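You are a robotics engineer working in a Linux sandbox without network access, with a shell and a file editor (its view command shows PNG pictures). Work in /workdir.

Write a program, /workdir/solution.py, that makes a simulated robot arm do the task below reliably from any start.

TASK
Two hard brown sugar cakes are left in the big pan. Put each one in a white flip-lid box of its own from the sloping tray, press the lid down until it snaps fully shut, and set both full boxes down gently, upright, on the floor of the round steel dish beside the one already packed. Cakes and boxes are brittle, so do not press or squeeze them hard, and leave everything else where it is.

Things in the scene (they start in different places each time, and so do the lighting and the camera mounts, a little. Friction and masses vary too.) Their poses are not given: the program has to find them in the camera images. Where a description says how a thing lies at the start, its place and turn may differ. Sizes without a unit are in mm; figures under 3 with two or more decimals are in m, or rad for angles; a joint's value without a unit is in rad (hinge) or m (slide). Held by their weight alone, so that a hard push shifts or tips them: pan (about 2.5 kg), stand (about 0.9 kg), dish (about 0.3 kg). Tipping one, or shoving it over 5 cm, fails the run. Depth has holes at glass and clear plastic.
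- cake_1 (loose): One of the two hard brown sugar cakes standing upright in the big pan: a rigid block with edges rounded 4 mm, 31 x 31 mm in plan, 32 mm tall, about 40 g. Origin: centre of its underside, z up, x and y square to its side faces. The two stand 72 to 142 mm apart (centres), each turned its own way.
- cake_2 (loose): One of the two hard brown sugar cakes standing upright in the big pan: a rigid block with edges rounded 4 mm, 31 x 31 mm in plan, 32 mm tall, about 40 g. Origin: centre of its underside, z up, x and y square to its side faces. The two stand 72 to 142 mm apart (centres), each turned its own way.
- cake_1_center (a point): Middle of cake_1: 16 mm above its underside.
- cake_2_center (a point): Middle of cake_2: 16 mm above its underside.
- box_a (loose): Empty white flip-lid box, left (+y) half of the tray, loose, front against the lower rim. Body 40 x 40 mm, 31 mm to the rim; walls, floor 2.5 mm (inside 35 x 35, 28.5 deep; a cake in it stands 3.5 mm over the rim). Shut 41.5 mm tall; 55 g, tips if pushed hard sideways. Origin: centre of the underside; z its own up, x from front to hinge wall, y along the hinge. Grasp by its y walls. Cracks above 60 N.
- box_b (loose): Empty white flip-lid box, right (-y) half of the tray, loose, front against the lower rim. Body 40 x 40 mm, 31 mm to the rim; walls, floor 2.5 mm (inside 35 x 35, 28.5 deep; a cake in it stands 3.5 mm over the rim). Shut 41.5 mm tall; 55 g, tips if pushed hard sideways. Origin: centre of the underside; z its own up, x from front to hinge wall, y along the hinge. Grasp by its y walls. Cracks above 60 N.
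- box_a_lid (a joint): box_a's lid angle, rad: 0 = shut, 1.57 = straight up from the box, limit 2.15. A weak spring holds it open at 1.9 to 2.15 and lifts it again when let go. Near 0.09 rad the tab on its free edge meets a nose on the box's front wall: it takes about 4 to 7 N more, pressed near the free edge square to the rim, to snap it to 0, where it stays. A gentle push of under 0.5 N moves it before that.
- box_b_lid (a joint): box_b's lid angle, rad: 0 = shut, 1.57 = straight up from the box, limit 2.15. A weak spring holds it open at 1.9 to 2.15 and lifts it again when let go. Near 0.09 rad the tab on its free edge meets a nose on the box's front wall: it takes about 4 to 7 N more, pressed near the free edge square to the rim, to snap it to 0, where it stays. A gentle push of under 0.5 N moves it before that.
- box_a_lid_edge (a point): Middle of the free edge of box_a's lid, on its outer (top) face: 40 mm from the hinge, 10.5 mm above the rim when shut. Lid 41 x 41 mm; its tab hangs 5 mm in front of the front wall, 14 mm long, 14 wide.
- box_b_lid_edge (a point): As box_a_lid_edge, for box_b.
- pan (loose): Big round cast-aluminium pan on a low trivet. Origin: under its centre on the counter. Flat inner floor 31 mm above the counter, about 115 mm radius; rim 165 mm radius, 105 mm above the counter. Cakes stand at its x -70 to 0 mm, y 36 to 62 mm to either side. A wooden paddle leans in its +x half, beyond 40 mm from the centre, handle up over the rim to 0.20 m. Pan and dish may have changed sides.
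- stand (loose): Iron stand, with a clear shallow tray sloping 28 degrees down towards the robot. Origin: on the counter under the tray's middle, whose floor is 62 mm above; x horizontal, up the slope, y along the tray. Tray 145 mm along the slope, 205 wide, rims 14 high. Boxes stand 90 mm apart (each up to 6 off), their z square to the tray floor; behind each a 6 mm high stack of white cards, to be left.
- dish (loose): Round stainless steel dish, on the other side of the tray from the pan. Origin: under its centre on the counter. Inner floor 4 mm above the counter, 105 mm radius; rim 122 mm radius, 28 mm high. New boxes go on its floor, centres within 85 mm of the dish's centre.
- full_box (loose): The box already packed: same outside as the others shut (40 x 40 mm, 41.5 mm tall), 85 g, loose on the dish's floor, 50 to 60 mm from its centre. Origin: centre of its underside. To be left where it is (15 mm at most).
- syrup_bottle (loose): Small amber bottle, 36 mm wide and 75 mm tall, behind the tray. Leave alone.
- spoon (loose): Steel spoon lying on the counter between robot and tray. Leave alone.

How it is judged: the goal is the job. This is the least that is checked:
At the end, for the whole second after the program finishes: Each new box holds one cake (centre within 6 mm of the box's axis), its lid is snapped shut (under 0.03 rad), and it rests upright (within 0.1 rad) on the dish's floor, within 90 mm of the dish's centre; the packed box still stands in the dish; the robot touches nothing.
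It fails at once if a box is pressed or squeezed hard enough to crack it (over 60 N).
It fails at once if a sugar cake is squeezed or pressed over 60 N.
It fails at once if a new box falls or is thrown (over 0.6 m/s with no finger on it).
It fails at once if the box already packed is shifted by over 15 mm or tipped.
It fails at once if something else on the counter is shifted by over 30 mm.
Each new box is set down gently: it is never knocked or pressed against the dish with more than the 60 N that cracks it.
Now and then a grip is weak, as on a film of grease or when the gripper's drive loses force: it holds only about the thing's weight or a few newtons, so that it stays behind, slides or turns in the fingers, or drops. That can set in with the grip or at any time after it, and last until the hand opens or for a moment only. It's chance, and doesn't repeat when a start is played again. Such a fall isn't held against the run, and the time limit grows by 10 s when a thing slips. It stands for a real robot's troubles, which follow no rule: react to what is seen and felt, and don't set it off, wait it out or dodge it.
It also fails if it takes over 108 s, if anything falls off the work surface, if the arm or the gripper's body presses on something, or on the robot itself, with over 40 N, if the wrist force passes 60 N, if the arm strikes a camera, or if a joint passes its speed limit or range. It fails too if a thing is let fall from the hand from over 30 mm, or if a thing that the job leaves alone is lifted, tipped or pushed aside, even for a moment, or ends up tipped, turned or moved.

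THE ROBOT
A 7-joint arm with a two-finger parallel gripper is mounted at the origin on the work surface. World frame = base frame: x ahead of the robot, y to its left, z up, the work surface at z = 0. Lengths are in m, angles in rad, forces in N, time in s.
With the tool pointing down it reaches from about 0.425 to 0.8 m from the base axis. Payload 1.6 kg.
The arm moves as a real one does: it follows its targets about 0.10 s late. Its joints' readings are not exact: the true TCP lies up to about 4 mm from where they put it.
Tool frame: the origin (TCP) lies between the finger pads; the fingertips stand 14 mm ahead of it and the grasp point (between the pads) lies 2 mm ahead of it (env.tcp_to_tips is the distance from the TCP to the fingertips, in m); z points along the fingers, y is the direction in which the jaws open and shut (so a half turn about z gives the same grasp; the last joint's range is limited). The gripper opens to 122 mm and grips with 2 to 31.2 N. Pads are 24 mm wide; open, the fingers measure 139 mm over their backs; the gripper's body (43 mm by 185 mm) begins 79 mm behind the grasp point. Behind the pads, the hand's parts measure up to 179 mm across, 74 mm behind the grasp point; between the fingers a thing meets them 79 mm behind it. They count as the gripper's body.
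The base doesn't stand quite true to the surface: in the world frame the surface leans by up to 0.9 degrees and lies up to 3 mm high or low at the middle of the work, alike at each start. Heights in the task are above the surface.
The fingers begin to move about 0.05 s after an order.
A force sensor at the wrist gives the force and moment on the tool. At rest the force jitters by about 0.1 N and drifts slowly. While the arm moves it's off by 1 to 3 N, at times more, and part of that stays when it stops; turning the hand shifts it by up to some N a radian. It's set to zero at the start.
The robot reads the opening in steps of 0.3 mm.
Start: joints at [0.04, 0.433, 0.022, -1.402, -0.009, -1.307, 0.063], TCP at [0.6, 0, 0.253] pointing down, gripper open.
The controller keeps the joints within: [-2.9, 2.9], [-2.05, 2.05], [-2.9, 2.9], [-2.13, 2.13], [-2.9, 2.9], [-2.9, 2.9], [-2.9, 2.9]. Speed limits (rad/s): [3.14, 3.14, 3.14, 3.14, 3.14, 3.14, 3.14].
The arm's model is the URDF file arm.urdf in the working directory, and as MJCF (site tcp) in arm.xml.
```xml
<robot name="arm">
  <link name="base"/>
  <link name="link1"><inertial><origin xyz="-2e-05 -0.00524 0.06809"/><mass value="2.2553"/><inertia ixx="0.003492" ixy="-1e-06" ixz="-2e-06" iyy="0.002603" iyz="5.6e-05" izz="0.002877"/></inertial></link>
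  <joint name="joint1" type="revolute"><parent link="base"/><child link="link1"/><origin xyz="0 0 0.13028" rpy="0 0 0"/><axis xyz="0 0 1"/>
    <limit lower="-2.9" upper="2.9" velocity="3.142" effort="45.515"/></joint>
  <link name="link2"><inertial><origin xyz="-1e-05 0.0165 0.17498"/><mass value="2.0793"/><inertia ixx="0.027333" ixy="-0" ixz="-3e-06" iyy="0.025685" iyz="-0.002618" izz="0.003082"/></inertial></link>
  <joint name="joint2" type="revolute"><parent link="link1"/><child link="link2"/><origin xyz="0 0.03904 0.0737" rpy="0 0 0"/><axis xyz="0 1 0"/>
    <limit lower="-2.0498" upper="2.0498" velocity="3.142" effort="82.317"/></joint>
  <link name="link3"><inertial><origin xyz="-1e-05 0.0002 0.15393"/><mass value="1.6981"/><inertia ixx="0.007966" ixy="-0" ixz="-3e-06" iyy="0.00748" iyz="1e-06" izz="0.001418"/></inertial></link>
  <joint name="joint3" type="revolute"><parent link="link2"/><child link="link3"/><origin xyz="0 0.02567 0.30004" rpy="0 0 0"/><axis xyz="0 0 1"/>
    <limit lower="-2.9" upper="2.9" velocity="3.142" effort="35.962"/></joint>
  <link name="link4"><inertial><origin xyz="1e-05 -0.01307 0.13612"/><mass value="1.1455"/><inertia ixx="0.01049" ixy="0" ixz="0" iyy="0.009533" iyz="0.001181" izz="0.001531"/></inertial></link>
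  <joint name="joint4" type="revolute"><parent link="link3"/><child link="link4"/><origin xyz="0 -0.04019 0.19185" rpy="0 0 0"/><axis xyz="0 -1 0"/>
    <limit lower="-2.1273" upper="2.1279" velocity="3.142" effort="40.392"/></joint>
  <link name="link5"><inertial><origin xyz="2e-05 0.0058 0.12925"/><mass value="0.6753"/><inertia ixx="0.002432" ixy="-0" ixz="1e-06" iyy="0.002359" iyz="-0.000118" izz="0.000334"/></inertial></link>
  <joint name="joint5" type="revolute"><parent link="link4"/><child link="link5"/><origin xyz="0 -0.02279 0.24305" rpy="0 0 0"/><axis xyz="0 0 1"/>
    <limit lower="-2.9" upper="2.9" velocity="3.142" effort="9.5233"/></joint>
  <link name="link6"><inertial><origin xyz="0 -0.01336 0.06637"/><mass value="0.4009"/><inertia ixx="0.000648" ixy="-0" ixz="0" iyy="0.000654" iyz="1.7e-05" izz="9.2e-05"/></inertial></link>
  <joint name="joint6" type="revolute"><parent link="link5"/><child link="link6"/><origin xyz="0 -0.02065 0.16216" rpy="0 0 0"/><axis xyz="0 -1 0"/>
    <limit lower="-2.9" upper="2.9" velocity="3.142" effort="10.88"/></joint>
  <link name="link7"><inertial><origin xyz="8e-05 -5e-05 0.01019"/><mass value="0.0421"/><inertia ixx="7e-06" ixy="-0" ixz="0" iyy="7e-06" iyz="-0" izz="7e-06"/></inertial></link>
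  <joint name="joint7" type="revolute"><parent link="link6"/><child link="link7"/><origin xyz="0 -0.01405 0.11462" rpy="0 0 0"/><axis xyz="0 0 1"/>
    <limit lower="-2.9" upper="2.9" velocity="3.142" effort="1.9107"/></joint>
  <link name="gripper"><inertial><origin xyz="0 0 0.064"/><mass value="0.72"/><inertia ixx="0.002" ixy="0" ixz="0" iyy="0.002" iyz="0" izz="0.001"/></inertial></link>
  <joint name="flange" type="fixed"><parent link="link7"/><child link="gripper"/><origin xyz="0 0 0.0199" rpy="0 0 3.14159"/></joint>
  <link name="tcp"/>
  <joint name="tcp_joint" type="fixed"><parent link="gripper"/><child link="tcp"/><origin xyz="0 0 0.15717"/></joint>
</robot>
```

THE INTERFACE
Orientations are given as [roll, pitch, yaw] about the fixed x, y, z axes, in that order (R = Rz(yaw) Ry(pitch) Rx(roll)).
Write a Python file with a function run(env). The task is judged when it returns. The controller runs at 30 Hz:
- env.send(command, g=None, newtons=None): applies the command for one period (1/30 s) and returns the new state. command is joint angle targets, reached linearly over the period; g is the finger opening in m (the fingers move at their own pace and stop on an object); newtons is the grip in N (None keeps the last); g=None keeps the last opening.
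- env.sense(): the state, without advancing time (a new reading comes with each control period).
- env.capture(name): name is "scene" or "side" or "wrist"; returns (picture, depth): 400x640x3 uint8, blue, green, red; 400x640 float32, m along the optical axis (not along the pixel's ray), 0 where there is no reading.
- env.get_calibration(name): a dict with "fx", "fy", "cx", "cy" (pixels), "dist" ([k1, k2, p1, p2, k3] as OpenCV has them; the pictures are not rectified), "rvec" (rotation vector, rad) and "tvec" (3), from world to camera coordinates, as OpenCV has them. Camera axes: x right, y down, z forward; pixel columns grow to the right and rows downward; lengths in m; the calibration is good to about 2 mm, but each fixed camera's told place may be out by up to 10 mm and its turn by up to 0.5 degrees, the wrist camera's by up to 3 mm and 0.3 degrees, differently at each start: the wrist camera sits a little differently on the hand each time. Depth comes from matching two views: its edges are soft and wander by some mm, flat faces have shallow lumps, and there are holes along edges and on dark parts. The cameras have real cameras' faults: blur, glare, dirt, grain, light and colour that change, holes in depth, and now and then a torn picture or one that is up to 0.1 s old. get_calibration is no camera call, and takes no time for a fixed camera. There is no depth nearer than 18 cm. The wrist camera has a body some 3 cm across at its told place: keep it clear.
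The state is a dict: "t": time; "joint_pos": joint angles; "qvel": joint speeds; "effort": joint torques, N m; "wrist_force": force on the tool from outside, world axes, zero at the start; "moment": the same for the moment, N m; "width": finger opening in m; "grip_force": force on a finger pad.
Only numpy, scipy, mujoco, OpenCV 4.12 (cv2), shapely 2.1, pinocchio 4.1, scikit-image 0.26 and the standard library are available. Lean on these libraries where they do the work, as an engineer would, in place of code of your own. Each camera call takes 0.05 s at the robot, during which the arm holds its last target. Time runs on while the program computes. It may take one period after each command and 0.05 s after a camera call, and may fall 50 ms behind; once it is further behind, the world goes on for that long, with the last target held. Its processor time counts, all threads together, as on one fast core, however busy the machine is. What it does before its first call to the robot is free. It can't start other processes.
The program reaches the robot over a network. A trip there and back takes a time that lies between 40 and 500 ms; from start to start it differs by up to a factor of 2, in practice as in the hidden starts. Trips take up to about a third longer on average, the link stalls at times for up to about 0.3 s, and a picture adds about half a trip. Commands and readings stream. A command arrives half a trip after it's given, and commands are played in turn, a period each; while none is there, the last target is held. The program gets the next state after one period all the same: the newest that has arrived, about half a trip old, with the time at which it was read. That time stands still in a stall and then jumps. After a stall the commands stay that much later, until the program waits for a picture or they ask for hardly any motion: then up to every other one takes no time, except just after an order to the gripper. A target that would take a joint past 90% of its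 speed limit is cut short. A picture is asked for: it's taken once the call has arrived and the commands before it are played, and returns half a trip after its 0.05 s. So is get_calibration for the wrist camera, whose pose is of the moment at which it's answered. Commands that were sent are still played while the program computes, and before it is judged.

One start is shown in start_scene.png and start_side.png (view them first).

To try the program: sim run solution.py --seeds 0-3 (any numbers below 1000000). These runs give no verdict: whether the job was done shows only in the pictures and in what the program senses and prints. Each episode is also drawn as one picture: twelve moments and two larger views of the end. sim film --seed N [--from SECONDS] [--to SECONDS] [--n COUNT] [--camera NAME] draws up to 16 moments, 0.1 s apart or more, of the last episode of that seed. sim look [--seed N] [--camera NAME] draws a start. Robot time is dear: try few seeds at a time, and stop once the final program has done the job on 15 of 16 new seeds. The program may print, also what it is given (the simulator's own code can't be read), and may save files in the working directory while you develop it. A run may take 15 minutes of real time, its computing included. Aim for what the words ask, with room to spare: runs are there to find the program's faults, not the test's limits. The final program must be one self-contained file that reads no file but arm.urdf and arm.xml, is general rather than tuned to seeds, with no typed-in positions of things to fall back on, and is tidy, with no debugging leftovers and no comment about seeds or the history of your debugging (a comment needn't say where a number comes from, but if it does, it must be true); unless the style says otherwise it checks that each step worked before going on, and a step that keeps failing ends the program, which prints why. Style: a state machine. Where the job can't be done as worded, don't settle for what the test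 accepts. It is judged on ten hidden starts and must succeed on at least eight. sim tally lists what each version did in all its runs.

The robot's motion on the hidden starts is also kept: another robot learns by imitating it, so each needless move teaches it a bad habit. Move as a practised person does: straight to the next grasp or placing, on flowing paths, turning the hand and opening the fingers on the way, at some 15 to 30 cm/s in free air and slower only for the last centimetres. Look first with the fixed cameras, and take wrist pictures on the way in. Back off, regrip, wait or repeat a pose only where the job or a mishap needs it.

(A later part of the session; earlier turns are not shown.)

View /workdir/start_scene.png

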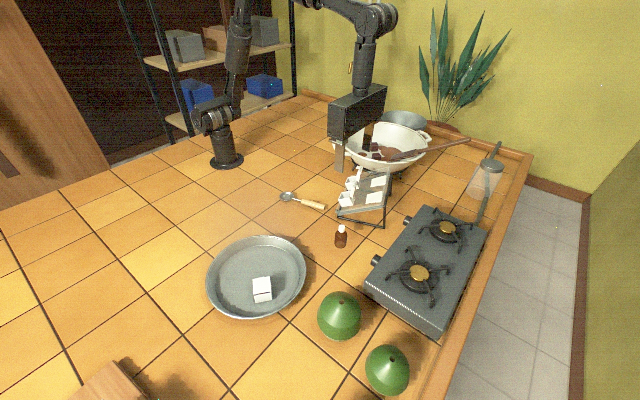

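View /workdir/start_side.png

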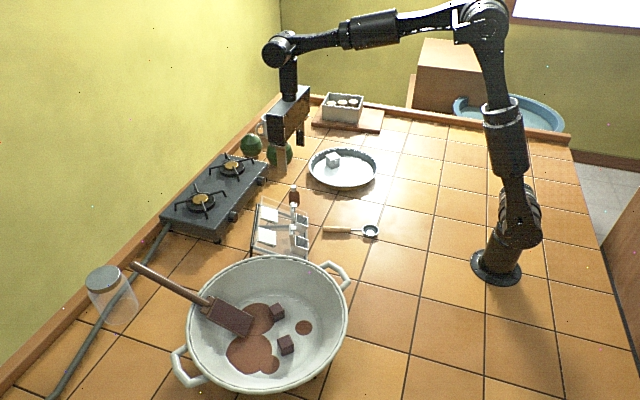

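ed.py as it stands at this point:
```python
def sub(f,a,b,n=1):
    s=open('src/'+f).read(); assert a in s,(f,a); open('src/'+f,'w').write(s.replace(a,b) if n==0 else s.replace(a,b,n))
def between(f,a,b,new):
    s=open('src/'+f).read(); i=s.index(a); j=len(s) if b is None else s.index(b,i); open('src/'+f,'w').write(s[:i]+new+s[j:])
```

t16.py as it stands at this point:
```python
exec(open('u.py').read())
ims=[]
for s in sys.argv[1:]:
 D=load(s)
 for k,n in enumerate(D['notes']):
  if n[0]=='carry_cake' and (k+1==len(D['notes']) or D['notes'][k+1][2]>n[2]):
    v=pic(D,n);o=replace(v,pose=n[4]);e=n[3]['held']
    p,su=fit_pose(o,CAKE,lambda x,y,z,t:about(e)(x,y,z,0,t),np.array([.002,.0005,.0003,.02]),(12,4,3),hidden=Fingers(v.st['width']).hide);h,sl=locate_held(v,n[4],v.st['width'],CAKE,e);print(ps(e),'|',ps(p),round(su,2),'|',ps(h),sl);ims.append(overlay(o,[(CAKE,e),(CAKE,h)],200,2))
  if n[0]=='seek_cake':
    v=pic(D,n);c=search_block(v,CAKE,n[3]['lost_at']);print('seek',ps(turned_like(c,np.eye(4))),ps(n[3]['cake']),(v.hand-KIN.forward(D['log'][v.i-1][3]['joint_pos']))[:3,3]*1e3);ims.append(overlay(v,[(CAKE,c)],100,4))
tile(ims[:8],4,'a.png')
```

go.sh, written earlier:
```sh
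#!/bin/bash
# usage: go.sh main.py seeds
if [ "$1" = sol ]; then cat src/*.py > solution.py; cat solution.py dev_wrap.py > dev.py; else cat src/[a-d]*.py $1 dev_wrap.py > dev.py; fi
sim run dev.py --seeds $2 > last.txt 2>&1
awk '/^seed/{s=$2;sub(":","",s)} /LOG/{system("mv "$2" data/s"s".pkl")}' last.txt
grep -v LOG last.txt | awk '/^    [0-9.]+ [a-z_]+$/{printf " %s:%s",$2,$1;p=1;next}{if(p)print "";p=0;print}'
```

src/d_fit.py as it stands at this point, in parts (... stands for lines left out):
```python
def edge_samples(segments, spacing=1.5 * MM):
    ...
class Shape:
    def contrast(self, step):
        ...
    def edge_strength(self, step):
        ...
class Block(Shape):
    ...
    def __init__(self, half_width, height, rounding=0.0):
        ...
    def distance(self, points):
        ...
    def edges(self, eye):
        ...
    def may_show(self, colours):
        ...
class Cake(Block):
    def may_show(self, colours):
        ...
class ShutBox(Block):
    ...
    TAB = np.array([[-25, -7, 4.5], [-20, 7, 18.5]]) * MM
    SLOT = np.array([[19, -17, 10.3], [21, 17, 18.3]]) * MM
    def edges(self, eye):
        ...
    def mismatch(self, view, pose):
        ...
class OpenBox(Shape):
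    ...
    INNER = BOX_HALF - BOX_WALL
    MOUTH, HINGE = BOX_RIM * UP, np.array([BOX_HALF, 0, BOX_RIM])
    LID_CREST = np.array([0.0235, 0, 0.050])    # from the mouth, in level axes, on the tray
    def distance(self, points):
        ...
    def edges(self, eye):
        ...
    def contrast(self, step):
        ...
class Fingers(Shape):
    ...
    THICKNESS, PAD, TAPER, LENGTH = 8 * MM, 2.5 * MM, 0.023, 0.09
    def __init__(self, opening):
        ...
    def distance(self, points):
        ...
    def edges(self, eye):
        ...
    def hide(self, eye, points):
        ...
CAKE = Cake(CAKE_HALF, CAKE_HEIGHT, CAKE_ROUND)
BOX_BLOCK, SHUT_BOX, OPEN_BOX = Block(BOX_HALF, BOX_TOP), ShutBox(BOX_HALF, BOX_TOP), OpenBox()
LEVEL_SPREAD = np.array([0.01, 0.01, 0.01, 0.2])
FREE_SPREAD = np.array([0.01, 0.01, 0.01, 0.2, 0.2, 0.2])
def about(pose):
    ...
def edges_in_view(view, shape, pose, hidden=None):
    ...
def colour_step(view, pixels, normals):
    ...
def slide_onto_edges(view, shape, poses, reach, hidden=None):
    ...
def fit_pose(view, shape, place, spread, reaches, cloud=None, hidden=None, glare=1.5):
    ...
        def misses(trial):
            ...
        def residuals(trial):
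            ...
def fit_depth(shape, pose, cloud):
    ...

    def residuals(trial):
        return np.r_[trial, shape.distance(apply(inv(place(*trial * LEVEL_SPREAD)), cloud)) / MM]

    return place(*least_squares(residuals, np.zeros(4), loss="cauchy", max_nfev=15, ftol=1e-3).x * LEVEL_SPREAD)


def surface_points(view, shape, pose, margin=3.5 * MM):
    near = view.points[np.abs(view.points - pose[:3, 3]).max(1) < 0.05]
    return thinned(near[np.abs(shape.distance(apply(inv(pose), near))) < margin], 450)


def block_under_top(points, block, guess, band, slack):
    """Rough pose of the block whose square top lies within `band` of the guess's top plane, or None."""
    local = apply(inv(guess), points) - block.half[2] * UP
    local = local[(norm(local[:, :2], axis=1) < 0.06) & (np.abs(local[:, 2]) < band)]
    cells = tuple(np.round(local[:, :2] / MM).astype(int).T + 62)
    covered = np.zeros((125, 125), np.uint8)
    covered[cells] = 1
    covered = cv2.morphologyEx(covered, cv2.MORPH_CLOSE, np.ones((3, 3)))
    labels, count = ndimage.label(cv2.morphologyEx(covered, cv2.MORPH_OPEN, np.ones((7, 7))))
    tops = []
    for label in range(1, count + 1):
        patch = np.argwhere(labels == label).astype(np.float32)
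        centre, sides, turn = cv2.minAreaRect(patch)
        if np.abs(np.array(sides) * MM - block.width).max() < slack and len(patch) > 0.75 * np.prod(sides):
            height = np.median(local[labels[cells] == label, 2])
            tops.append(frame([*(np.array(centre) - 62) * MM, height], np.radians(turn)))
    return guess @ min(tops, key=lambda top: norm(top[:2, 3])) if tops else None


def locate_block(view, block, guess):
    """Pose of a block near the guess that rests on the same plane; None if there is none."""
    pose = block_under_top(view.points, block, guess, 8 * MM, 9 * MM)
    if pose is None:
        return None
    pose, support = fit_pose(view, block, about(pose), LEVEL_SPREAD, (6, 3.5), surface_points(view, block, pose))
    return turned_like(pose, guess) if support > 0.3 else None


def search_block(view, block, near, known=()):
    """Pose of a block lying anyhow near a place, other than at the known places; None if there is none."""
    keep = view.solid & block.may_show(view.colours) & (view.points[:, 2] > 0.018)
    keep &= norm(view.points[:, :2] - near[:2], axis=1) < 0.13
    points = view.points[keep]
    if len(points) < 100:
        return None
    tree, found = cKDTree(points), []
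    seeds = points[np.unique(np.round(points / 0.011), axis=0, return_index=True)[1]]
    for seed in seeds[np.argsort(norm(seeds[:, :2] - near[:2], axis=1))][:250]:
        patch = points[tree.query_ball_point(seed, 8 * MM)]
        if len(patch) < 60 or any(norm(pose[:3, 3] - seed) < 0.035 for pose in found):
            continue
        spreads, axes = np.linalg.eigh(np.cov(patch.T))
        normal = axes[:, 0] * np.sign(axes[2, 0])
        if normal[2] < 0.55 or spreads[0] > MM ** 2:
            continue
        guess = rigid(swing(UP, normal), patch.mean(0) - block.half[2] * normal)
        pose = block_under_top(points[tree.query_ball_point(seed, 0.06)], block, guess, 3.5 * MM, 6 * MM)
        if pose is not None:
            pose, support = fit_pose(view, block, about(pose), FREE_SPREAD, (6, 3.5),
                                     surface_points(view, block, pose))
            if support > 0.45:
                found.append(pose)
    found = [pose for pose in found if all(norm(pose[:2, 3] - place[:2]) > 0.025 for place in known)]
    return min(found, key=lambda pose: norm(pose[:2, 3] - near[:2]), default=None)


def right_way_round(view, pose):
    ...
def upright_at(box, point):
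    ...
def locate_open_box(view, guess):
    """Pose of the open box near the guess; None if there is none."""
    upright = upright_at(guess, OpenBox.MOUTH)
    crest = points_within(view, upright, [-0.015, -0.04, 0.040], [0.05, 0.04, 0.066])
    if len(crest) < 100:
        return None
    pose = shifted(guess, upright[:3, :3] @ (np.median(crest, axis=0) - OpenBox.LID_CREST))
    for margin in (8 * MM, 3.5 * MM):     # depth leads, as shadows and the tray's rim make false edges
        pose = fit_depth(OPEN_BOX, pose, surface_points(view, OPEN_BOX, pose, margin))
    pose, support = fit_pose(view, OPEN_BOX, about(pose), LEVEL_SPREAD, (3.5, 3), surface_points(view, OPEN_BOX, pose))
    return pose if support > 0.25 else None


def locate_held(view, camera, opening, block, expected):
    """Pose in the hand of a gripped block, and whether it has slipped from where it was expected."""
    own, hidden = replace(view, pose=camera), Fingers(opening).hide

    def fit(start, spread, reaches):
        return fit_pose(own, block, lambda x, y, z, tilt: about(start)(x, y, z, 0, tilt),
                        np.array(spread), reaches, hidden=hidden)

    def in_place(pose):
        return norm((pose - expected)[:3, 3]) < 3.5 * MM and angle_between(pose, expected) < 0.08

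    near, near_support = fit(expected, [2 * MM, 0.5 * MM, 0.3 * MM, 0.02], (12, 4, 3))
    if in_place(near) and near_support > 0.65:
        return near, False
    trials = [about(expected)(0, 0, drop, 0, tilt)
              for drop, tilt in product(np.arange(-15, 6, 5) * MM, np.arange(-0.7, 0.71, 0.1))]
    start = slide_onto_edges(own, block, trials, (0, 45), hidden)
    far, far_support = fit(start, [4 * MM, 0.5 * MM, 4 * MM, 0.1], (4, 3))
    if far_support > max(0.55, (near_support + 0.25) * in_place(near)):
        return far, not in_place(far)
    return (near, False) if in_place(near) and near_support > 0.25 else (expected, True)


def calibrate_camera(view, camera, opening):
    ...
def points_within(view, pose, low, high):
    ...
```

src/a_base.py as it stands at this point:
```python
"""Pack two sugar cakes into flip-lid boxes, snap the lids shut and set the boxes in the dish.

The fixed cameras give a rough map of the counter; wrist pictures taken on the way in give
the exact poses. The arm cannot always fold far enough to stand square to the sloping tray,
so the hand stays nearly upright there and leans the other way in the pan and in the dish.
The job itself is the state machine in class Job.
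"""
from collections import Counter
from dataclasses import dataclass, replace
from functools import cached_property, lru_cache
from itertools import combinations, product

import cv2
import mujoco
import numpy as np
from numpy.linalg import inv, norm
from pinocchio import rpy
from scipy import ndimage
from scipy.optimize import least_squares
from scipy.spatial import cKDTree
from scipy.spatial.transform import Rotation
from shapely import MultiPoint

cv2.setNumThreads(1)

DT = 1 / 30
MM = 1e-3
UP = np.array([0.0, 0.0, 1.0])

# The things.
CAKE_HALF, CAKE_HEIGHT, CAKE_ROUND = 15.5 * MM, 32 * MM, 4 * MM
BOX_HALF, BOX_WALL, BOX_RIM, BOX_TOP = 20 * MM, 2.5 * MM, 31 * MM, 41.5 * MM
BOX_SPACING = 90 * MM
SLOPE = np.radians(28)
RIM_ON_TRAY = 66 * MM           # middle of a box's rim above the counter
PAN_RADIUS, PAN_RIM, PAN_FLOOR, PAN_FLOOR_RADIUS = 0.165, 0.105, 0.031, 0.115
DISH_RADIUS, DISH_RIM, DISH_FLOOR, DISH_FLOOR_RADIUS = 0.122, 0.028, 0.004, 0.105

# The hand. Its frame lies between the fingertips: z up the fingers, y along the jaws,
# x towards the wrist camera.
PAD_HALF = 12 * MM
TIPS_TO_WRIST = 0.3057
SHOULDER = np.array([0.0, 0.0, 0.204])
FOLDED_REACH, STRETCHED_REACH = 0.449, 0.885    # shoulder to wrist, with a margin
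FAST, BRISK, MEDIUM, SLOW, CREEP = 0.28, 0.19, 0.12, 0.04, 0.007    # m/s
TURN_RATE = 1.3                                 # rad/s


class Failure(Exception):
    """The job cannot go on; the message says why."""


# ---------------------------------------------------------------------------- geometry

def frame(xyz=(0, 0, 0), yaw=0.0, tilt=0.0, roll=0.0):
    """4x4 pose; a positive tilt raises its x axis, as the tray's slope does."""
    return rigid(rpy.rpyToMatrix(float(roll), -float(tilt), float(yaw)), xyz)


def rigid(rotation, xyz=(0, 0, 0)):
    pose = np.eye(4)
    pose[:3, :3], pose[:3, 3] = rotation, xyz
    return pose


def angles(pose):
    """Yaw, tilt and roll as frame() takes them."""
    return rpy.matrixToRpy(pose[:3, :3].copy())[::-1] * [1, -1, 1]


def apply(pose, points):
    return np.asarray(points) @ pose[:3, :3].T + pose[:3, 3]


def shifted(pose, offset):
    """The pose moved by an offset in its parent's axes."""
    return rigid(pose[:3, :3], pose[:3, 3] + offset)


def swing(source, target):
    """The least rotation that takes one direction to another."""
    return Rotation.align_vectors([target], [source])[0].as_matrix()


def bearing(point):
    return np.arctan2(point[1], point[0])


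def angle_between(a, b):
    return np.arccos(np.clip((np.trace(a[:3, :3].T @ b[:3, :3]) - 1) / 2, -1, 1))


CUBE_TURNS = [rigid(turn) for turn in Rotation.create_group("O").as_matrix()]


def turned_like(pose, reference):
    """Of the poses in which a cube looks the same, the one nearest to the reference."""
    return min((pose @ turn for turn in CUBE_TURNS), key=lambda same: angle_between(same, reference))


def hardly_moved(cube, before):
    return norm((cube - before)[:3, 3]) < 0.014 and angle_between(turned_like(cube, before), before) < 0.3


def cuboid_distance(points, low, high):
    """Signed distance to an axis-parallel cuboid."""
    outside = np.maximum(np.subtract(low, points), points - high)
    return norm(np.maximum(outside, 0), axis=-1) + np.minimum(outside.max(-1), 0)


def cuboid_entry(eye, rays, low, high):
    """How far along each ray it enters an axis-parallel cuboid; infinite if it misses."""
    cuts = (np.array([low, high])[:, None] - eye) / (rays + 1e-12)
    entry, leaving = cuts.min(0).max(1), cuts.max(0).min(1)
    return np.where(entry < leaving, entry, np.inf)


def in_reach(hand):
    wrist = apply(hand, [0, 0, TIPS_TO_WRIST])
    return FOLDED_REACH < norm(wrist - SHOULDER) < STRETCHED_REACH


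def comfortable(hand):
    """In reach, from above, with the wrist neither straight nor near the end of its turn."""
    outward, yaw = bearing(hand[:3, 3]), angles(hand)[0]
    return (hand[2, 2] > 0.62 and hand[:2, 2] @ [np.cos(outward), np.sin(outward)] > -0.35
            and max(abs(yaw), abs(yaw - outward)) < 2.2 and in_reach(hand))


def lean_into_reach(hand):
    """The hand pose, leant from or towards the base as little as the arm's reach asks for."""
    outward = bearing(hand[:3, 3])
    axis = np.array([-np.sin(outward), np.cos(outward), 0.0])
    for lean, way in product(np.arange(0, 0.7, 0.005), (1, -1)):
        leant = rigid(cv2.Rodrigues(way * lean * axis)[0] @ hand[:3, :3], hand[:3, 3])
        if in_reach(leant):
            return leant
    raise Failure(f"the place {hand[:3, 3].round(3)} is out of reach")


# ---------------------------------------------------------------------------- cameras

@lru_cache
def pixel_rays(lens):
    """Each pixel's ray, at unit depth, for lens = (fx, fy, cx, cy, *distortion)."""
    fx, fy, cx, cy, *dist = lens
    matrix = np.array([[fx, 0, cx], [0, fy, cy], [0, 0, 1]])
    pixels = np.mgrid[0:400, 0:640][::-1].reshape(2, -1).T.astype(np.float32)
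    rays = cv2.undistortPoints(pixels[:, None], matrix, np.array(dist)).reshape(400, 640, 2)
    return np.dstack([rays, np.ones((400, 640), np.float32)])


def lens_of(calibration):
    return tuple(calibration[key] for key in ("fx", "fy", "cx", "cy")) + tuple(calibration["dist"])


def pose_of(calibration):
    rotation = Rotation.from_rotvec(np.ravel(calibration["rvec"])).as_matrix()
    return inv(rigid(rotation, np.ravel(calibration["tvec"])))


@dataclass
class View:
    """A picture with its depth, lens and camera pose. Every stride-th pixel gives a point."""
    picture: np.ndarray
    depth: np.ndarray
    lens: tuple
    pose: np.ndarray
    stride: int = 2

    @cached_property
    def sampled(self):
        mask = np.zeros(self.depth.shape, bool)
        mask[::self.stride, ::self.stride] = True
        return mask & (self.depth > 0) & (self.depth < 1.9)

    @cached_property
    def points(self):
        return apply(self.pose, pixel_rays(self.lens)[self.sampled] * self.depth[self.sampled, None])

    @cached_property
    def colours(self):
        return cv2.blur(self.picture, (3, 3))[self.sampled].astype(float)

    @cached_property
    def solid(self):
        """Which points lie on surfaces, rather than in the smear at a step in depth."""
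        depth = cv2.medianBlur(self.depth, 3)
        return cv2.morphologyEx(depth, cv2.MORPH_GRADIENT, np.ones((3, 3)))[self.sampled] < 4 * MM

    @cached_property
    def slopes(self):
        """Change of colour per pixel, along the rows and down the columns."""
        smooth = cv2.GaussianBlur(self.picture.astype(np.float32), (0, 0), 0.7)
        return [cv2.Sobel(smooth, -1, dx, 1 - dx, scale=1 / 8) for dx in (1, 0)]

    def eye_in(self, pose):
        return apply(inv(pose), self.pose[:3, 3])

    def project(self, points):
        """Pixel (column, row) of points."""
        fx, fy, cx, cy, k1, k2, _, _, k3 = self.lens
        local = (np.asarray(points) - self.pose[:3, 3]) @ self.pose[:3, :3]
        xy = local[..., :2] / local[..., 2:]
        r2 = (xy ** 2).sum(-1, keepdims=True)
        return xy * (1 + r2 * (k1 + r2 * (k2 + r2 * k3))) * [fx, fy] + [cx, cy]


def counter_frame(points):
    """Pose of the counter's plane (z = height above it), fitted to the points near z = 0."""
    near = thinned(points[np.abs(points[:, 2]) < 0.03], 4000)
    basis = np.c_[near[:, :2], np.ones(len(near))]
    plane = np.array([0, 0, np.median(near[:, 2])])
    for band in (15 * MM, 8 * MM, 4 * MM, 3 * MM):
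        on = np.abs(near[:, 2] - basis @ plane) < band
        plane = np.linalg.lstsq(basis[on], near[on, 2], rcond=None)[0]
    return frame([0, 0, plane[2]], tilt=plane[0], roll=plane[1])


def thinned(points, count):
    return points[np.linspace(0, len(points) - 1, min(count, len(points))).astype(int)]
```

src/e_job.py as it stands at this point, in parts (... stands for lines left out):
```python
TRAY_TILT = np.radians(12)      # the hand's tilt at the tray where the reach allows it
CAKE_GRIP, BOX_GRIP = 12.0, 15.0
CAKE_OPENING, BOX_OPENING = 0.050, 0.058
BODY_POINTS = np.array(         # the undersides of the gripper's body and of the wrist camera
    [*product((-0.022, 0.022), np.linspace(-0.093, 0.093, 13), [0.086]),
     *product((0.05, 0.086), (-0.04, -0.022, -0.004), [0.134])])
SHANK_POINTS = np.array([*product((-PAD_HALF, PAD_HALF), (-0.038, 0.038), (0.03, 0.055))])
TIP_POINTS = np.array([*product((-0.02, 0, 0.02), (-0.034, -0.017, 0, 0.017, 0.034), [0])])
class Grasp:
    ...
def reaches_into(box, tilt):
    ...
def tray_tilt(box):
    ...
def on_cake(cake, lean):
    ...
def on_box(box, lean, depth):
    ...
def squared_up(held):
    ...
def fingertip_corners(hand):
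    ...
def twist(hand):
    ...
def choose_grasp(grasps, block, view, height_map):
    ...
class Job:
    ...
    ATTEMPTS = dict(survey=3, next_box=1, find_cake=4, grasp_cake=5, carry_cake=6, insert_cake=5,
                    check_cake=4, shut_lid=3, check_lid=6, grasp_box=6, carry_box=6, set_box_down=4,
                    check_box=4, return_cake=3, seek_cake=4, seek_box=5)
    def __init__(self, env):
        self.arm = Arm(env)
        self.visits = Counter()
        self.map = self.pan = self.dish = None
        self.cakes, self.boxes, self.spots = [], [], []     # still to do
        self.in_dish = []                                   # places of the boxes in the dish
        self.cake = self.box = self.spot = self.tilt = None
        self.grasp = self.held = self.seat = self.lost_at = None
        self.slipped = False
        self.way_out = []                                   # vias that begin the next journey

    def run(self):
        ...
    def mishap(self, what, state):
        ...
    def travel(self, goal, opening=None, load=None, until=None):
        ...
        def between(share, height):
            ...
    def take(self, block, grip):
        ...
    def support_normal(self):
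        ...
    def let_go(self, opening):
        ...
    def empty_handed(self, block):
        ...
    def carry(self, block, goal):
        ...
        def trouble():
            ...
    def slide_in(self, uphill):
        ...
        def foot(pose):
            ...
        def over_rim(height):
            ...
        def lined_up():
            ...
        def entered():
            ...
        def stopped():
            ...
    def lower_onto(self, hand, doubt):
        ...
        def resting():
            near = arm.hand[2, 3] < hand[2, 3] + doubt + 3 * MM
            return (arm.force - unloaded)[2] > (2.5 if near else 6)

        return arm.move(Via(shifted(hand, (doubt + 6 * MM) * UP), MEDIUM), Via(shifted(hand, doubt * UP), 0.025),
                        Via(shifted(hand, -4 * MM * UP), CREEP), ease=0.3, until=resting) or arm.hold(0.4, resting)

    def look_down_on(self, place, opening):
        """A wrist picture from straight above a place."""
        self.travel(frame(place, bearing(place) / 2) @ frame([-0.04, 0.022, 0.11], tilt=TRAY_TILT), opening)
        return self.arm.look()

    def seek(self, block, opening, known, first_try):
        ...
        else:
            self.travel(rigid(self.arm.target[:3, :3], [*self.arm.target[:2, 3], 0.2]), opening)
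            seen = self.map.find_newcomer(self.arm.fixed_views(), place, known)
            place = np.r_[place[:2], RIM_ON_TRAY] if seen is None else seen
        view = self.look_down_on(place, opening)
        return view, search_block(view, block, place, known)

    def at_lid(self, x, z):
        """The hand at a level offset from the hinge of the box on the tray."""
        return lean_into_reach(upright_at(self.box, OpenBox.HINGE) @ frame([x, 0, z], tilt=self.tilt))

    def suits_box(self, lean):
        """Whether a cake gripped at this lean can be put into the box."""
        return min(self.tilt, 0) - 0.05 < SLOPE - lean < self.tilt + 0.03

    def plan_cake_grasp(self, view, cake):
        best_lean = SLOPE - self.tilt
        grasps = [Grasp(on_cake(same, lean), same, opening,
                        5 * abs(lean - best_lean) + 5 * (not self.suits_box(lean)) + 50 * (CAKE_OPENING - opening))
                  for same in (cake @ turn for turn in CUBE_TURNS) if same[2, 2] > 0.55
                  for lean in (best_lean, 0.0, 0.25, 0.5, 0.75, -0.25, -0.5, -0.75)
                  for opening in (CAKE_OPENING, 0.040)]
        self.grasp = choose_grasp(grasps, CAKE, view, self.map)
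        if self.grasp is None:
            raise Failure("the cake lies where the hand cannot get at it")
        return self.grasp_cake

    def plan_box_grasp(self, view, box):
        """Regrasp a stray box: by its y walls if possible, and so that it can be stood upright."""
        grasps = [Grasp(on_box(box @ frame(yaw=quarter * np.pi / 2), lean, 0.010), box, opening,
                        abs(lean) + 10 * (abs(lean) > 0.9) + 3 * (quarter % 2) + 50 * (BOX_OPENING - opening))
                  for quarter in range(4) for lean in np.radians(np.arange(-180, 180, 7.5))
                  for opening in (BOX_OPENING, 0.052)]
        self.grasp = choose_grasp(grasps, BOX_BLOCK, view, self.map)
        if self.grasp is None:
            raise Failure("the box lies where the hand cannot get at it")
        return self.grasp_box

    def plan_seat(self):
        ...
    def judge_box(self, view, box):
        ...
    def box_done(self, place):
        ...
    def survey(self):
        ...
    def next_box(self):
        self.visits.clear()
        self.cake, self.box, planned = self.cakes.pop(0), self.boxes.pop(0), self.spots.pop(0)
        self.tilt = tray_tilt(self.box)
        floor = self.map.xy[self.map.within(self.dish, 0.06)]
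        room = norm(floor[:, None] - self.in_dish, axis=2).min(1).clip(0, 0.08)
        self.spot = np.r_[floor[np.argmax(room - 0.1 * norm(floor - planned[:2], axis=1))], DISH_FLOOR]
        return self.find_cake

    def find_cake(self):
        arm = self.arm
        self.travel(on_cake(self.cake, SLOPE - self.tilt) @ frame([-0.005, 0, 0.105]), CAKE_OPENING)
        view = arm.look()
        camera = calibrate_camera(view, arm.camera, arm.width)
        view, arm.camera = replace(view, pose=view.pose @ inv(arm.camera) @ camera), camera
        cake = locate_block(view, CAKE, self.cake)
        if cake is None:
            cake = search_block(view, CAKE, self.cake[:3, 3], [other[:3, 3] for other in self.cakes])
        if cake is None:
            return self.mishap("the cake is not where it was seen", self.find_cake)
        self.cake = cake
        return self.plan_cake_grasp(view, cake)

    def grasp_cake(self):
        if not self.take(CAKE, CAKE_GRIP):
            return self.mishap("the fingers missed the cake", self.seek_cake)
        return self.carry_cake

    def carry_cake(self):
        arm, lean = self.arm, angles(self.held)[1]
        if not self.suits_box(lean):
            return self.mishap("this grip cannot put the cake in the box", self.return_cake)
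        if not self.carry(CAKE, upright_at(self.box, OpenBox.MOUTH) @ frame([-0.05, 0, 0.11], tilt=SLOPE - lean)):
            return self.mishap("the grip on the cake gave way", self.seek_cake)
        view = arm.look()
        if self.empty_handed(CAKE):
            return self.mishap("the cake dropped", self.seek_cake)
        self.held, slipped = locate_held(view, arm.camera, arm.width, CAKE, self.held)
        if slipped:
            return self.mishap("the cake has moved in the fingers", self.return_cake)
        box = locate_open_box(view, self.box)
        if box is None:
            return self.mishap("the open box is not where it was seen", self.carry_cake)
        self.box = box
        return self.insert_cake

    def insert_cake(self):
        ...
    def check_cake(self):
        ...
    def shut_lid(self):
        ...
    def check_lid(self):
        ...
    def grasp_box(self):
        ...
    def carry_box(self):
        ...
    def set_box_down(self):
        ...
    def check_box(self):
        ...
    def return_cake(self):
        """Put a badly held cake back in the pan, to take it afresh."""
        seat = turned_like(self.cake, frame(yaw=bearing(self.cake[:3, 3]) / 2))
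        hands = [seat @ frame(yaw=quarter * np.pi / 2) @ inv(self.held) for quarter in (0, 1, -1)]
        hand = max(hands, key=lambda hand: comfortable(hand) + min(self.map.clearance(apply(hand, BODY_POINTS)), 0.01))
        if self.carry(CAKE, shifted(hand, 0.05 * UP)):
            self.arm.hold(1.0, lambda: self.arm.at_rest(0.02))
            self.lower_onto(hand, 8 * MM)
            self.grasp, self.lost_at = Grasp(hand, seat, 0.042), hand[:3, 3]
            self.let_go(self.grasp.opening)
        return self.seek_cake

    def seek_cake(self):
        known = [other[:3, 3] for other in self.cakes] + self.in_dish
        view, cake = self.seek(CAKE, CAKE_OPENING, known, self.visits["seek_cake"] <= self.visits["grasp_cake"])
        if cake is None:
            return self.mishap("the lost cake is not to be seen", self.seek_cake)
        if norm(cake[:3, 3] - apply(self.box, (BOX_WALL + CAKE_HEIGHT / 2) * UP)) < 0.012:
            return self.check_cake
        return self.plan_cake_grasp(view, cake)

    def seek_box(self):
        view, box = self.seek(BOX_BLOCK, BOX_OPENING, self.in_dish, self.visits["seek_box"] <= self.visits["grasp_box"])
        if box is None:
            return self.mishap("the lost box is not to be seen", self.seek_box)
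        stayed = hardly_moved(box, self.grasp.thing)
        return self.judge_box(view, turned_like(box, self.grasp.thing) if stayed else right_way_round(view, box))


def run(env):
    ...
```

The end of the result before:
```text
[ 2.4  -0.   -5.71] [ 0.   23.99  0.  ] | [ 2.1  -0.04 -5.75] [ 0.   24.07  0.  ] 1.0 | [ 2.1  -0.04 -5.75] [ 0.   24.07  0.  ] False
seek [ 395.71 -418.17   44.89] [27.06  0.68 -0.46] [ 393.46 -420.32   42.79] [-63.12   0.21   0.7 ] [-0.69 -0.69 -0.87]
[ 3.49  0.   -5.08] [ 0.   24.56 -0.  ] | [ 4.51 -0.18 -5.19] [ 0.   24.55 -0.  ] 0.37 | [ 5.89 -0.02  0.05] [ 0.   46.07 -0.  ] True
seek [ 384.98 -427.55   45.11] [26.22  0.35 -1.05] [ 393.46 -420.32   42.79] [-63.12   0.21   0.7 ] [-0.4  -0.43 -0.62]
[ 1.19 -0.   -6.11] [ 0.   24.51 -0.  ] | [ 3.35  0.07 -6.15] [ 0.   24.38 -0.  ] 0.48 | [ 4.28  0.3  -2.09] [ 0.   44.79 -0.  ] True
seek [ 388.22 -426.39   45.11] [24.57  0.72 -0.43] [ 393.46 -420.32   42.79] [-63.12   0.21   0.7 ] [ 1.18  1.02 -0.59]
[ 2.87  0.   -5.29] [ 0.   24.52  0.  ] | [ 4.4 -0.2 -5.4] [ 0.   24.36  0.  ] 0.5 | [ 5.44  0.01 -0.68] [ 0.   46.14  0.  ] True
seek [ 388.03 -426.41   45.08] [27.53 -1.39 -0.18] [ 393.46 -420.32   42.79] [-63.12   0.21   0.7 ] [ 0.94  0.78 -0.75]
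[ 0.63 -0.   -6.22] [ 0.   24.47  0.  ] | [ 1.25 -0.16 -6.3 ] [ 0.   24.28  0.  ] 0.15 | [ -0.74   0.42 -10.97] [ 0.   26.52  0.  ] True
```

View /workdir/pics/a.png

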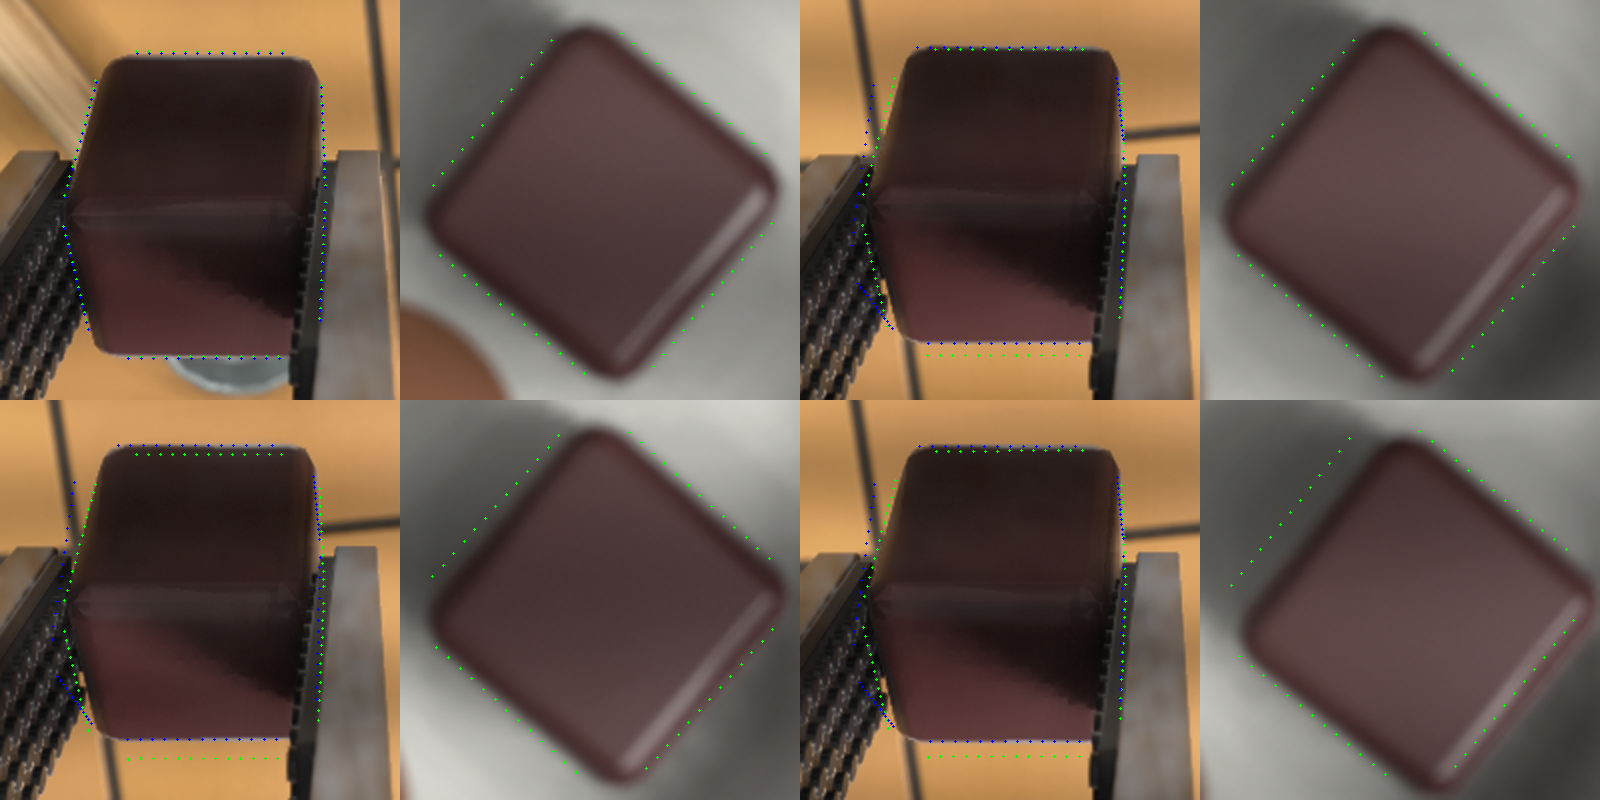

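```bash
cd /workdir; python - <<'E'
from ed import *
between('d_fit.py','def surface_points','def block_under_top','''def surface_points(points, shape, pose, margin=3.5 * MM):
    near = points[np.abs(points - pose[:3, 3]).max(1) < 0.05]
    return thinned(near[np.abs(shape.distance(apply(inv(pose), near))) < margin], 450)


def refine_block(view, block, pose, spread):
    return fit_pose(view, block, about(pose), spread, (6, 3.5), surface_points(view.points[view.solid], block, pose))


''')
sub('d_fit.py','fit_pose(view, block, about(pose), LEVEL_SPREAD, (6, 3.5), surface_points(view, block, pose))','refine_block(view, block, pose, LEVEL_SPREAD)')
sub('d_fit.py','''fit_pose(view, block, about(pose), FREE_SPREAD, (6, 3.5),
                                     surface_points(view, block, pose))''','refine_block(view, block, pose, FREE_SPREAD)')
sub('d_fit.py','(3.5, 3), surface_points(view, OPEN_BOX, pose))','(3.5, 3),\n                             surface_points(view.points, OPEN_BOX, pose))')
sub('d_fit.py','surface_points(view, OPEN_BOX','surface_points(view.points, OPEN_BOX')
sub('a_base.py','[self.sampled] < 4 * MM','[self.sampled] < 2.5 * MM')
sub('d_fit.py','''    trials = [about(expected)(0, 0, drop''','''    slid, support = fit(near, [2 * MM, 0.5 * MM, 2 * MM, 0.01], (8, 4, 3))
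    if support > 0.75 and norm((slid - expected)[:3, 3]) < 5 * MM:
        return slid, False
    trials = [about(expected)(0, 0, drop''')
between('e_job.py','    def plan_cake_grasp','        grasps = [','''    def plan_cake_grasp(self, view, cake):
        best_lean = SLOPE - self.tilt
''')
sub('e_job.py','''cannot get at it")
        return self.grasp_cake
''','''cannot get at it")
''')
between('e_job.py','    def find_cake','    def grasp_cake','''    def find_cake(self):
        arm, guess = self.arm, self.grasp.thing
        self.travel(self.grasp.hand @ frame([-0.005, 0, 0.105]), CAKE_OPENING)
        view = arm.look()
        camera = calibrate_camera(view, arm.camera, arm.width)
        view, arm.camera = replace(view, pose=view.pose @ inv(arm.camera) @ camera), camera
        cake = locate_block(view, CAKE, guess)
        if cake is None:
            cake = search_block(view, CAKE, guess[:3, 3], self.other_things())
        if cake is None:
            self.lost_at = guess[:3, 3]
            return self.mishap("the cake is not where it was seen", self.seek_cake)
        if self.cake_home is None:
            self.cake_home = cake
        self.plan_cake_grasp(view, cake)
        return self.grasp_cake

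''')
sub('e_job.py','self.cake, self.box, planned =','cake, self.box, planned =')
sub('e_job.py','''        self.tilt = tray_tilt(self.box)
''','''        self.tilt, self.cake_home = tray_tilt(self.box), None
        self.grasp = Grasp(on_cake(cake, SLOPE - self.tilt), cake, CAKE_OPENING)
''')
sub('e_job.py','self.cake = self.box =','self.cake_home = self.box =')
sub('e_job.py','turned_like(self.cake, frame(yaw=bearing(self.cake[:3, 3]) / 2))','turned_like(self.cake_home, frame(yaw=bearing(self.cake_home[:3, 3]) / 2))')
sub('e_job.py','missed the cake", self.seek_cake','missed the cake", self.find_cake')
sub('e_job.py','cake gave way", self.seek_cake','cake gave way", self.find_cake if self.lost_nearby() else self.seek_cake')
sub('e_job.py','''            self.grasp, self.lost_at = Grasp(hand, seat, 0.042), hand[:3, 3]
            self.let_go(self.grasp.opening)
        return self.seek_cake
''','''            self.let_go(0.042)
            self.grasp = Grasp(hand, seat, CAKE_OPENING)
            return self.find_cake
        return self.mishap("the grip on the cake gave way", self.seek_cake)
''')
between('e_job.py','    def seek_cake','    def seek_box','''    def seek_cake(self):
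        view, cake = self.search_at(self.landing_place(), CAKE, CAKE_OPENING)
        if cake is None:
            return self.mishap("the lost cake is not to be seen", self.seek_cake)
        if norm(cake[:3, 3] - apply(self.box, (BOX_WALL + CAKE_HEIGHT / 2) * UP)) < 0.008:
            return self.check_cake
        self.plan_cake_grasp(view, cake)
        return self.find_cake

''')
sub('e_job.py','''        view, box = self.seek(BOX_BLOCK, BOX_OPENING, self.in_dish, self.visits["seek_box"] <= self.visits["grasp_box"])
''','''        left_behind = self.lost_nearby() and self.visits["seek_box"] <= self.visits["grasp_box"]
        place = self.grasp.thing[:3, 3] + 0.01 * UP if left_behind else self.landing_place()
        view, box = self.search_at(place, BOX_BLOCK, BOX_OPENING)
''')
between('e_job.py','    def look_down_on','    def at_lid','''    def lost_nearby(self):
        return norm(self.lost_at[:2] - self.grasp.hand[:2, 3]) < 0.04

    def other_things(self):
        return [cake[:2, 3] for cake in self.cakes] + self.in_dish

    def landing_place(self):
        """Where the fixed cameras see a lost thing, once the hand is out of their way; else where it was lost."""
        self.travel(rigid(self.arm.target[:3, :3], [*self.arm.target[:2, 3], 0.2]))
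        self.arm.hold(1.0, lambda: self.arm.at_rest(0.05))
        seen = self.map.find_newcomer(self.arm.fixed_views(), self.lost_at, self.other_things())
        return np.r_[self.lost_at[:2], RIM_ON_TRAY] if seen is None else seen

    def search_at(self, place, block, opening):
        """Look straight down on a place; returns the view and the block's pose or None."""
        self.travel(frame(place, bearing(place) / 2) @ frame([-0.04, 0.022, 0.11], tilt=TRAY_TILT), opening)
        view = self.arm.look()
        return view, search_block(view, block, place, self.other_things())

''')
E
cat > t17.py <<'E'
exec(open('u.py').read())
for s,a,b in((13,8.9,9.7),(14,26.7,27.7),(16,27.7,28.8)):
  print(s,[(round(st['t'],2),int(KIN.forward(st['joint_pos'])[2,3]*1e3),round(st['width']*1e3),round(st['grip_force'],1)) for q,g,_,st in load(s)['log'][::2] if a<st['t']<b])
for s in range(10,18):
  D=load(s)
  for n,m in zip(N(D,'find_cake'),[D['notes'][k+1] for k,n in enumerate(D['notes']) if n[0]=='find_cake']):
    v=pic(D,n);a=locate_block(v,CAKE,n[3]['cake']);print(s,ps(inv(m[3]['cake'])@a),round(v.solid.mean(),2),search_block(v,CAKE,a[:3,3]) is not None)
E
python t17.py; python t16.py 16
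cat > dev_fault.py <<'E'

_send=_Env.send
_F=dict(start=None,n=0)
def _fs(s,q,g=None,newtons=None):
    name,lo,hi,dur=FAULT
    if _F['start'] is None and s.notes and s.notes[-1][0]==name:
        import os
        _F['start']=len(s.log)+int(30*(lo+(hi-lo)*os.urandom(1)[0]/255)); print('FAULT after %.2f s'%((_F['start']-len(s.log))/30))
    if _F['start'] is not None and 0<=len(s.log)-_F['start']<dur:
        g,newtons=(.0435 if 'box' in name else .034),2
    return _send(s,q,g,newtons)
_Env.send=_fs
_bd=Job.box_done
def _one(self,p):
    self.boxes=[]; return _bd(self,p)
Job.box_done=_one
E
python - <<'E'
s=open('go.sh').read()
s=s.replace('sim run dev.py','if [ -n "$3" ]; then echo "FAULT=$3" >> dev.py; cat dev_fault.py >> dev.py; fi\nsim run dev.py');open('go.sh','w').write(s)
E
./go.sh sol 20-23 "('carry_box',0.4,1.7,12)"
```

```text
13 [(8.91, 173, 31, 12.0), (8.97, 171, 31, 12.0), (9.04, 167, 31, 12.0), (9.09, 162, 31, 12.0), (9.15, 154, 31, 12.0), (9.22, 143, 31, 4.6), (9.28, 133, 31, 3.3), (9.33, 124, 31, 12.0), (9.43, 114, 31, 12.0), (9.5, 107, 31, 12.0), (9.57, 101, 31, 12.0), (9.64, 97, 31, 12.0)]
14 [(26.71, 48, 50, 0.0), (26.79, 48, 45, 0.0), (26.86, 48, 34, 0.0), (26.93, 48, 31, 12.0), (26.99, 48, 31, 12.0), (27.06, 48, 31, 12.0), (27.12, 48, 31, 2.1), (27.19, 48, 31, 1.8), (27.25, 48, 31, 1.8), (27.3, 48, 31, 1.8), (27.4, 48, 31, 1.8), (27.47, 48, 31, 1.8), (27.52, 48, 31, 1.8), (27.6, 48, 31, 1.8), (27.67, 48, 31, 1.8)]
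16 [(27.75, 49, 50, 0.0), (27.82, 49, 47, 0.0), (27.88, 48, 36, 0.0), (27.93, 48, 31, 12.0), (28.02, 48, 31, 12.0), (28.09, 48, 31, 12.0), (28.13, 48, 31, 5.1), (28.23, 48, 31, 2.3), (28.28, 48, 31, 2.2), (28.35, 48, 31, 2.2), (28.4, 49, 31, 2.2), (28.49, 50, 31, 2.2), (28.56, 50, 31, 2.2), (28.61, 50, 31, 2.2), (28.68, 50, 31, 2.2), (28.74, 49, 31, 2.2), (28.79, 49, 31, 2.2)]
10 [ 0.6  -0.85 -0.5 ] [ 0.81  0.03 -0.03] 0.95 True
10 [-0.23 -0.5   0.07] [-0.12 -0.   -0.  ] 0.96 True
11 [-0.21 -0.92 -0.55] [0.16 0.   0.  ] 0.96 True
11 [ 0.01 -0.01  0.01] [ 0.02 -0.    0.  ] 0.97 True
12 [ 0.03 -0.43  0.07] [-0.55  0.   -0.1 ] 0.97 True
12 [ 0.15  0.08 -0.03] [-0.25 -0.   -0.  ] 0.94 True
13 [0.86 0.76 0.16] [-0.07  0.   -0.02] 0.96 True
13 [-0.7  -1.03  0.15] [-0.87  0.   -0.01] 0.95 True
14 [0.46 0.83 0.19] [ 0.15 -0.    0.  ] 0.97 True
14 [ 0.02 -0.11  0.08] [ 0. -0.  0.] 0.95 True
15 [ 1.1  -0.65 -0.12] [ 0.4 -0.   0. ] 0.95 True
15 [ 0.53 -0.32 -0.01] [-0.23 -0.    0.  ] 0.95 True
16 [0.64 0.12 0.38] [ 0.08  0.01 -0.05] 0.97 True
16 [ 0.02  0.65 -0.03] [ 0.67 -0.    0.  ] 0.95 True
17 [-0.23 -0.7  -0.87] [-0.06 -0.   -0.  ] 0.96 True
17 [-0.01  0.06  0.08] [ 0.06 -0.01 -0.03] 0.97 True
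[ 2.4  -0.   -5.71] [ 0.   23.99  0.  ] | [ 2.1  -0.04 -5.75] [ 0.   24.07  0.  ] 1.0 | [ 2.1  -0.04 -5.75] [ 0.   24.07  0.  ] False
seek [ 395.82 -418.13   44.91] [26.81  1.14 -0.56] [ 393.46 -420.32   42.79] [-63.12   0.21   0.7 ] [-0.69 -0.69 -0.87]
[ 3.49  0.   -5.08] [ 0.   24.56 -0.  ] | [ 4.51 -0.18 -5.19] [ 0.   24.55 -0.  ] 0.37 | [ 3.41  0.19 -7.69] [ 0.   24.52 -0.  ] False
seek [ 384.89 -427.41   45.16] [26.37  0.63 -0.25] [ 393.46 -420.32   42.79] [-63.12   0.21   0.7 ] [-0.4  -0.43 -0.62]
[ 1.19 -0.   -6.11] [ 0.   24.51 -0.  ] | [ 3.35  0.07 -6.15] [ 0.   24.38 -0.  ] 0.48 | [ 4.28  0.3  -2.09] [ 0.   44.79 -0.  ] True
seek [ 389.47 -425.84   45.27] [26.12 -0.58 -0.42] [ 393.46 -420.32   42.79] [-63.12   0.21   0.7 ] [ 1.18  1.02 -0.59]
[ 2.87  0.   -5.29] [ 0.   24.52  0.  ] | [ 4.4 -0.2 -5.4] [ 0.   24.36  0.  ] 0.5 | [ 3.06  0.2  -8.18] [ 0.   24.35  0.  ] False
seek [ 387.16 -426.93   45.07] [26.01  0.57 -0.8 ] [ 393.46 -420.32   42.79] [-63.12   0.21   0.7 ] [ 0.94  0.78 -0.75]
[ 0.63 -0.   -6.22] [ 0.   24.47  0.  ] | [ 1.25 -0.16 -6.3 ] [ 0.   24.28  0.  ] 0.15 | [ 1.04 -0.13 -7.46] [ 0.   24.29  0.  ] False
seed 20: ran (36.93 s, 0.62 s of it while the program computed)
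  peaks : {'wrist_N': 15.76, 'joint_speed': 0.28}
 survey:0 next_box:1 find_cake:1 grasp_cake:4 carry_cake:5 insert_cake:8 check_cake:10 shut_lid:11 check_lid:14 grasp_box:15 carry_box:16
    FAULT after 0.70 s
    18.5 s: the grip on the box gave way
 seek_box:18
    22.5 s: the lost box is not to be seen
 seek_box:22
    25.7 s: the lost box is not to be seen
 seek_box:25
    28.6 s: the lost box is not to be seen
 seek_box:28
    31.8 s: the lost box is not to be seen
 seek_box:31
    34.8 s: the lost box is not to be seen
    Stopped: step seek_box keeps failing.
    END t=34.8
seed 21: ran (29.96 s, 0.68 s of it while the program computed)
  peaks : {'wrist_N': 13.05, 'joint_speed': 0.37}
 survey:0 next_box:0 find_cake:0 grasp_cake:4 carry_cake:5 insert_cake:9 check_cake:11 shut_lid:12 check_lid:14 grasp_box:15 carry_box:17
    FAULT after 0.60 s
    18.7 s: the grip on the box gave way
 seek_box:18 grasp_box:22 carry_box:24 set_box_down:26
    Both boxes are packed, shut and standing in the dish.
    END t=28.1
seed 22: ran (32.34 s, 0.84 s of it while the program computed)
  peaks : {'wrist_N': 15.91, 'joint_speed': 0.52}
 survey:0 next_box:1 find_cake:1 grasp_cake:3 carry_cake:5 insert_cake:8 check_cake:10 shut_lid:11 check_lid:13 grasp_box:14 carry_box:16
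    FAULT after 1.17 s
    18.2 s: the grip on the box gave way
 seek_box:18 grasp_box:22 carry_box:24 set_box_down:27 check_box:28
    Both boxes are packed, shut and standing in the dish.
    END t=30.5
seed 23: ran (25.88 s, 0.88 s of it while the program computed)
  peaks : {'wrist_N': 20.36, 'joint_speed': 0.53}
 survey:0 next_box:1 find_cake:1 grasp_cake:3 carry_cake:5 insert_cake:8 check_cake:10 shut_lid:11 check_lid:14 grasp_box:15 carry_box:17
    FAULT after 1.23 s
    19.7 s: the box dropped
 seek_box:19
    Both boxes are packed, shut and standing in the dish.
    END t=23.9
4 run
```

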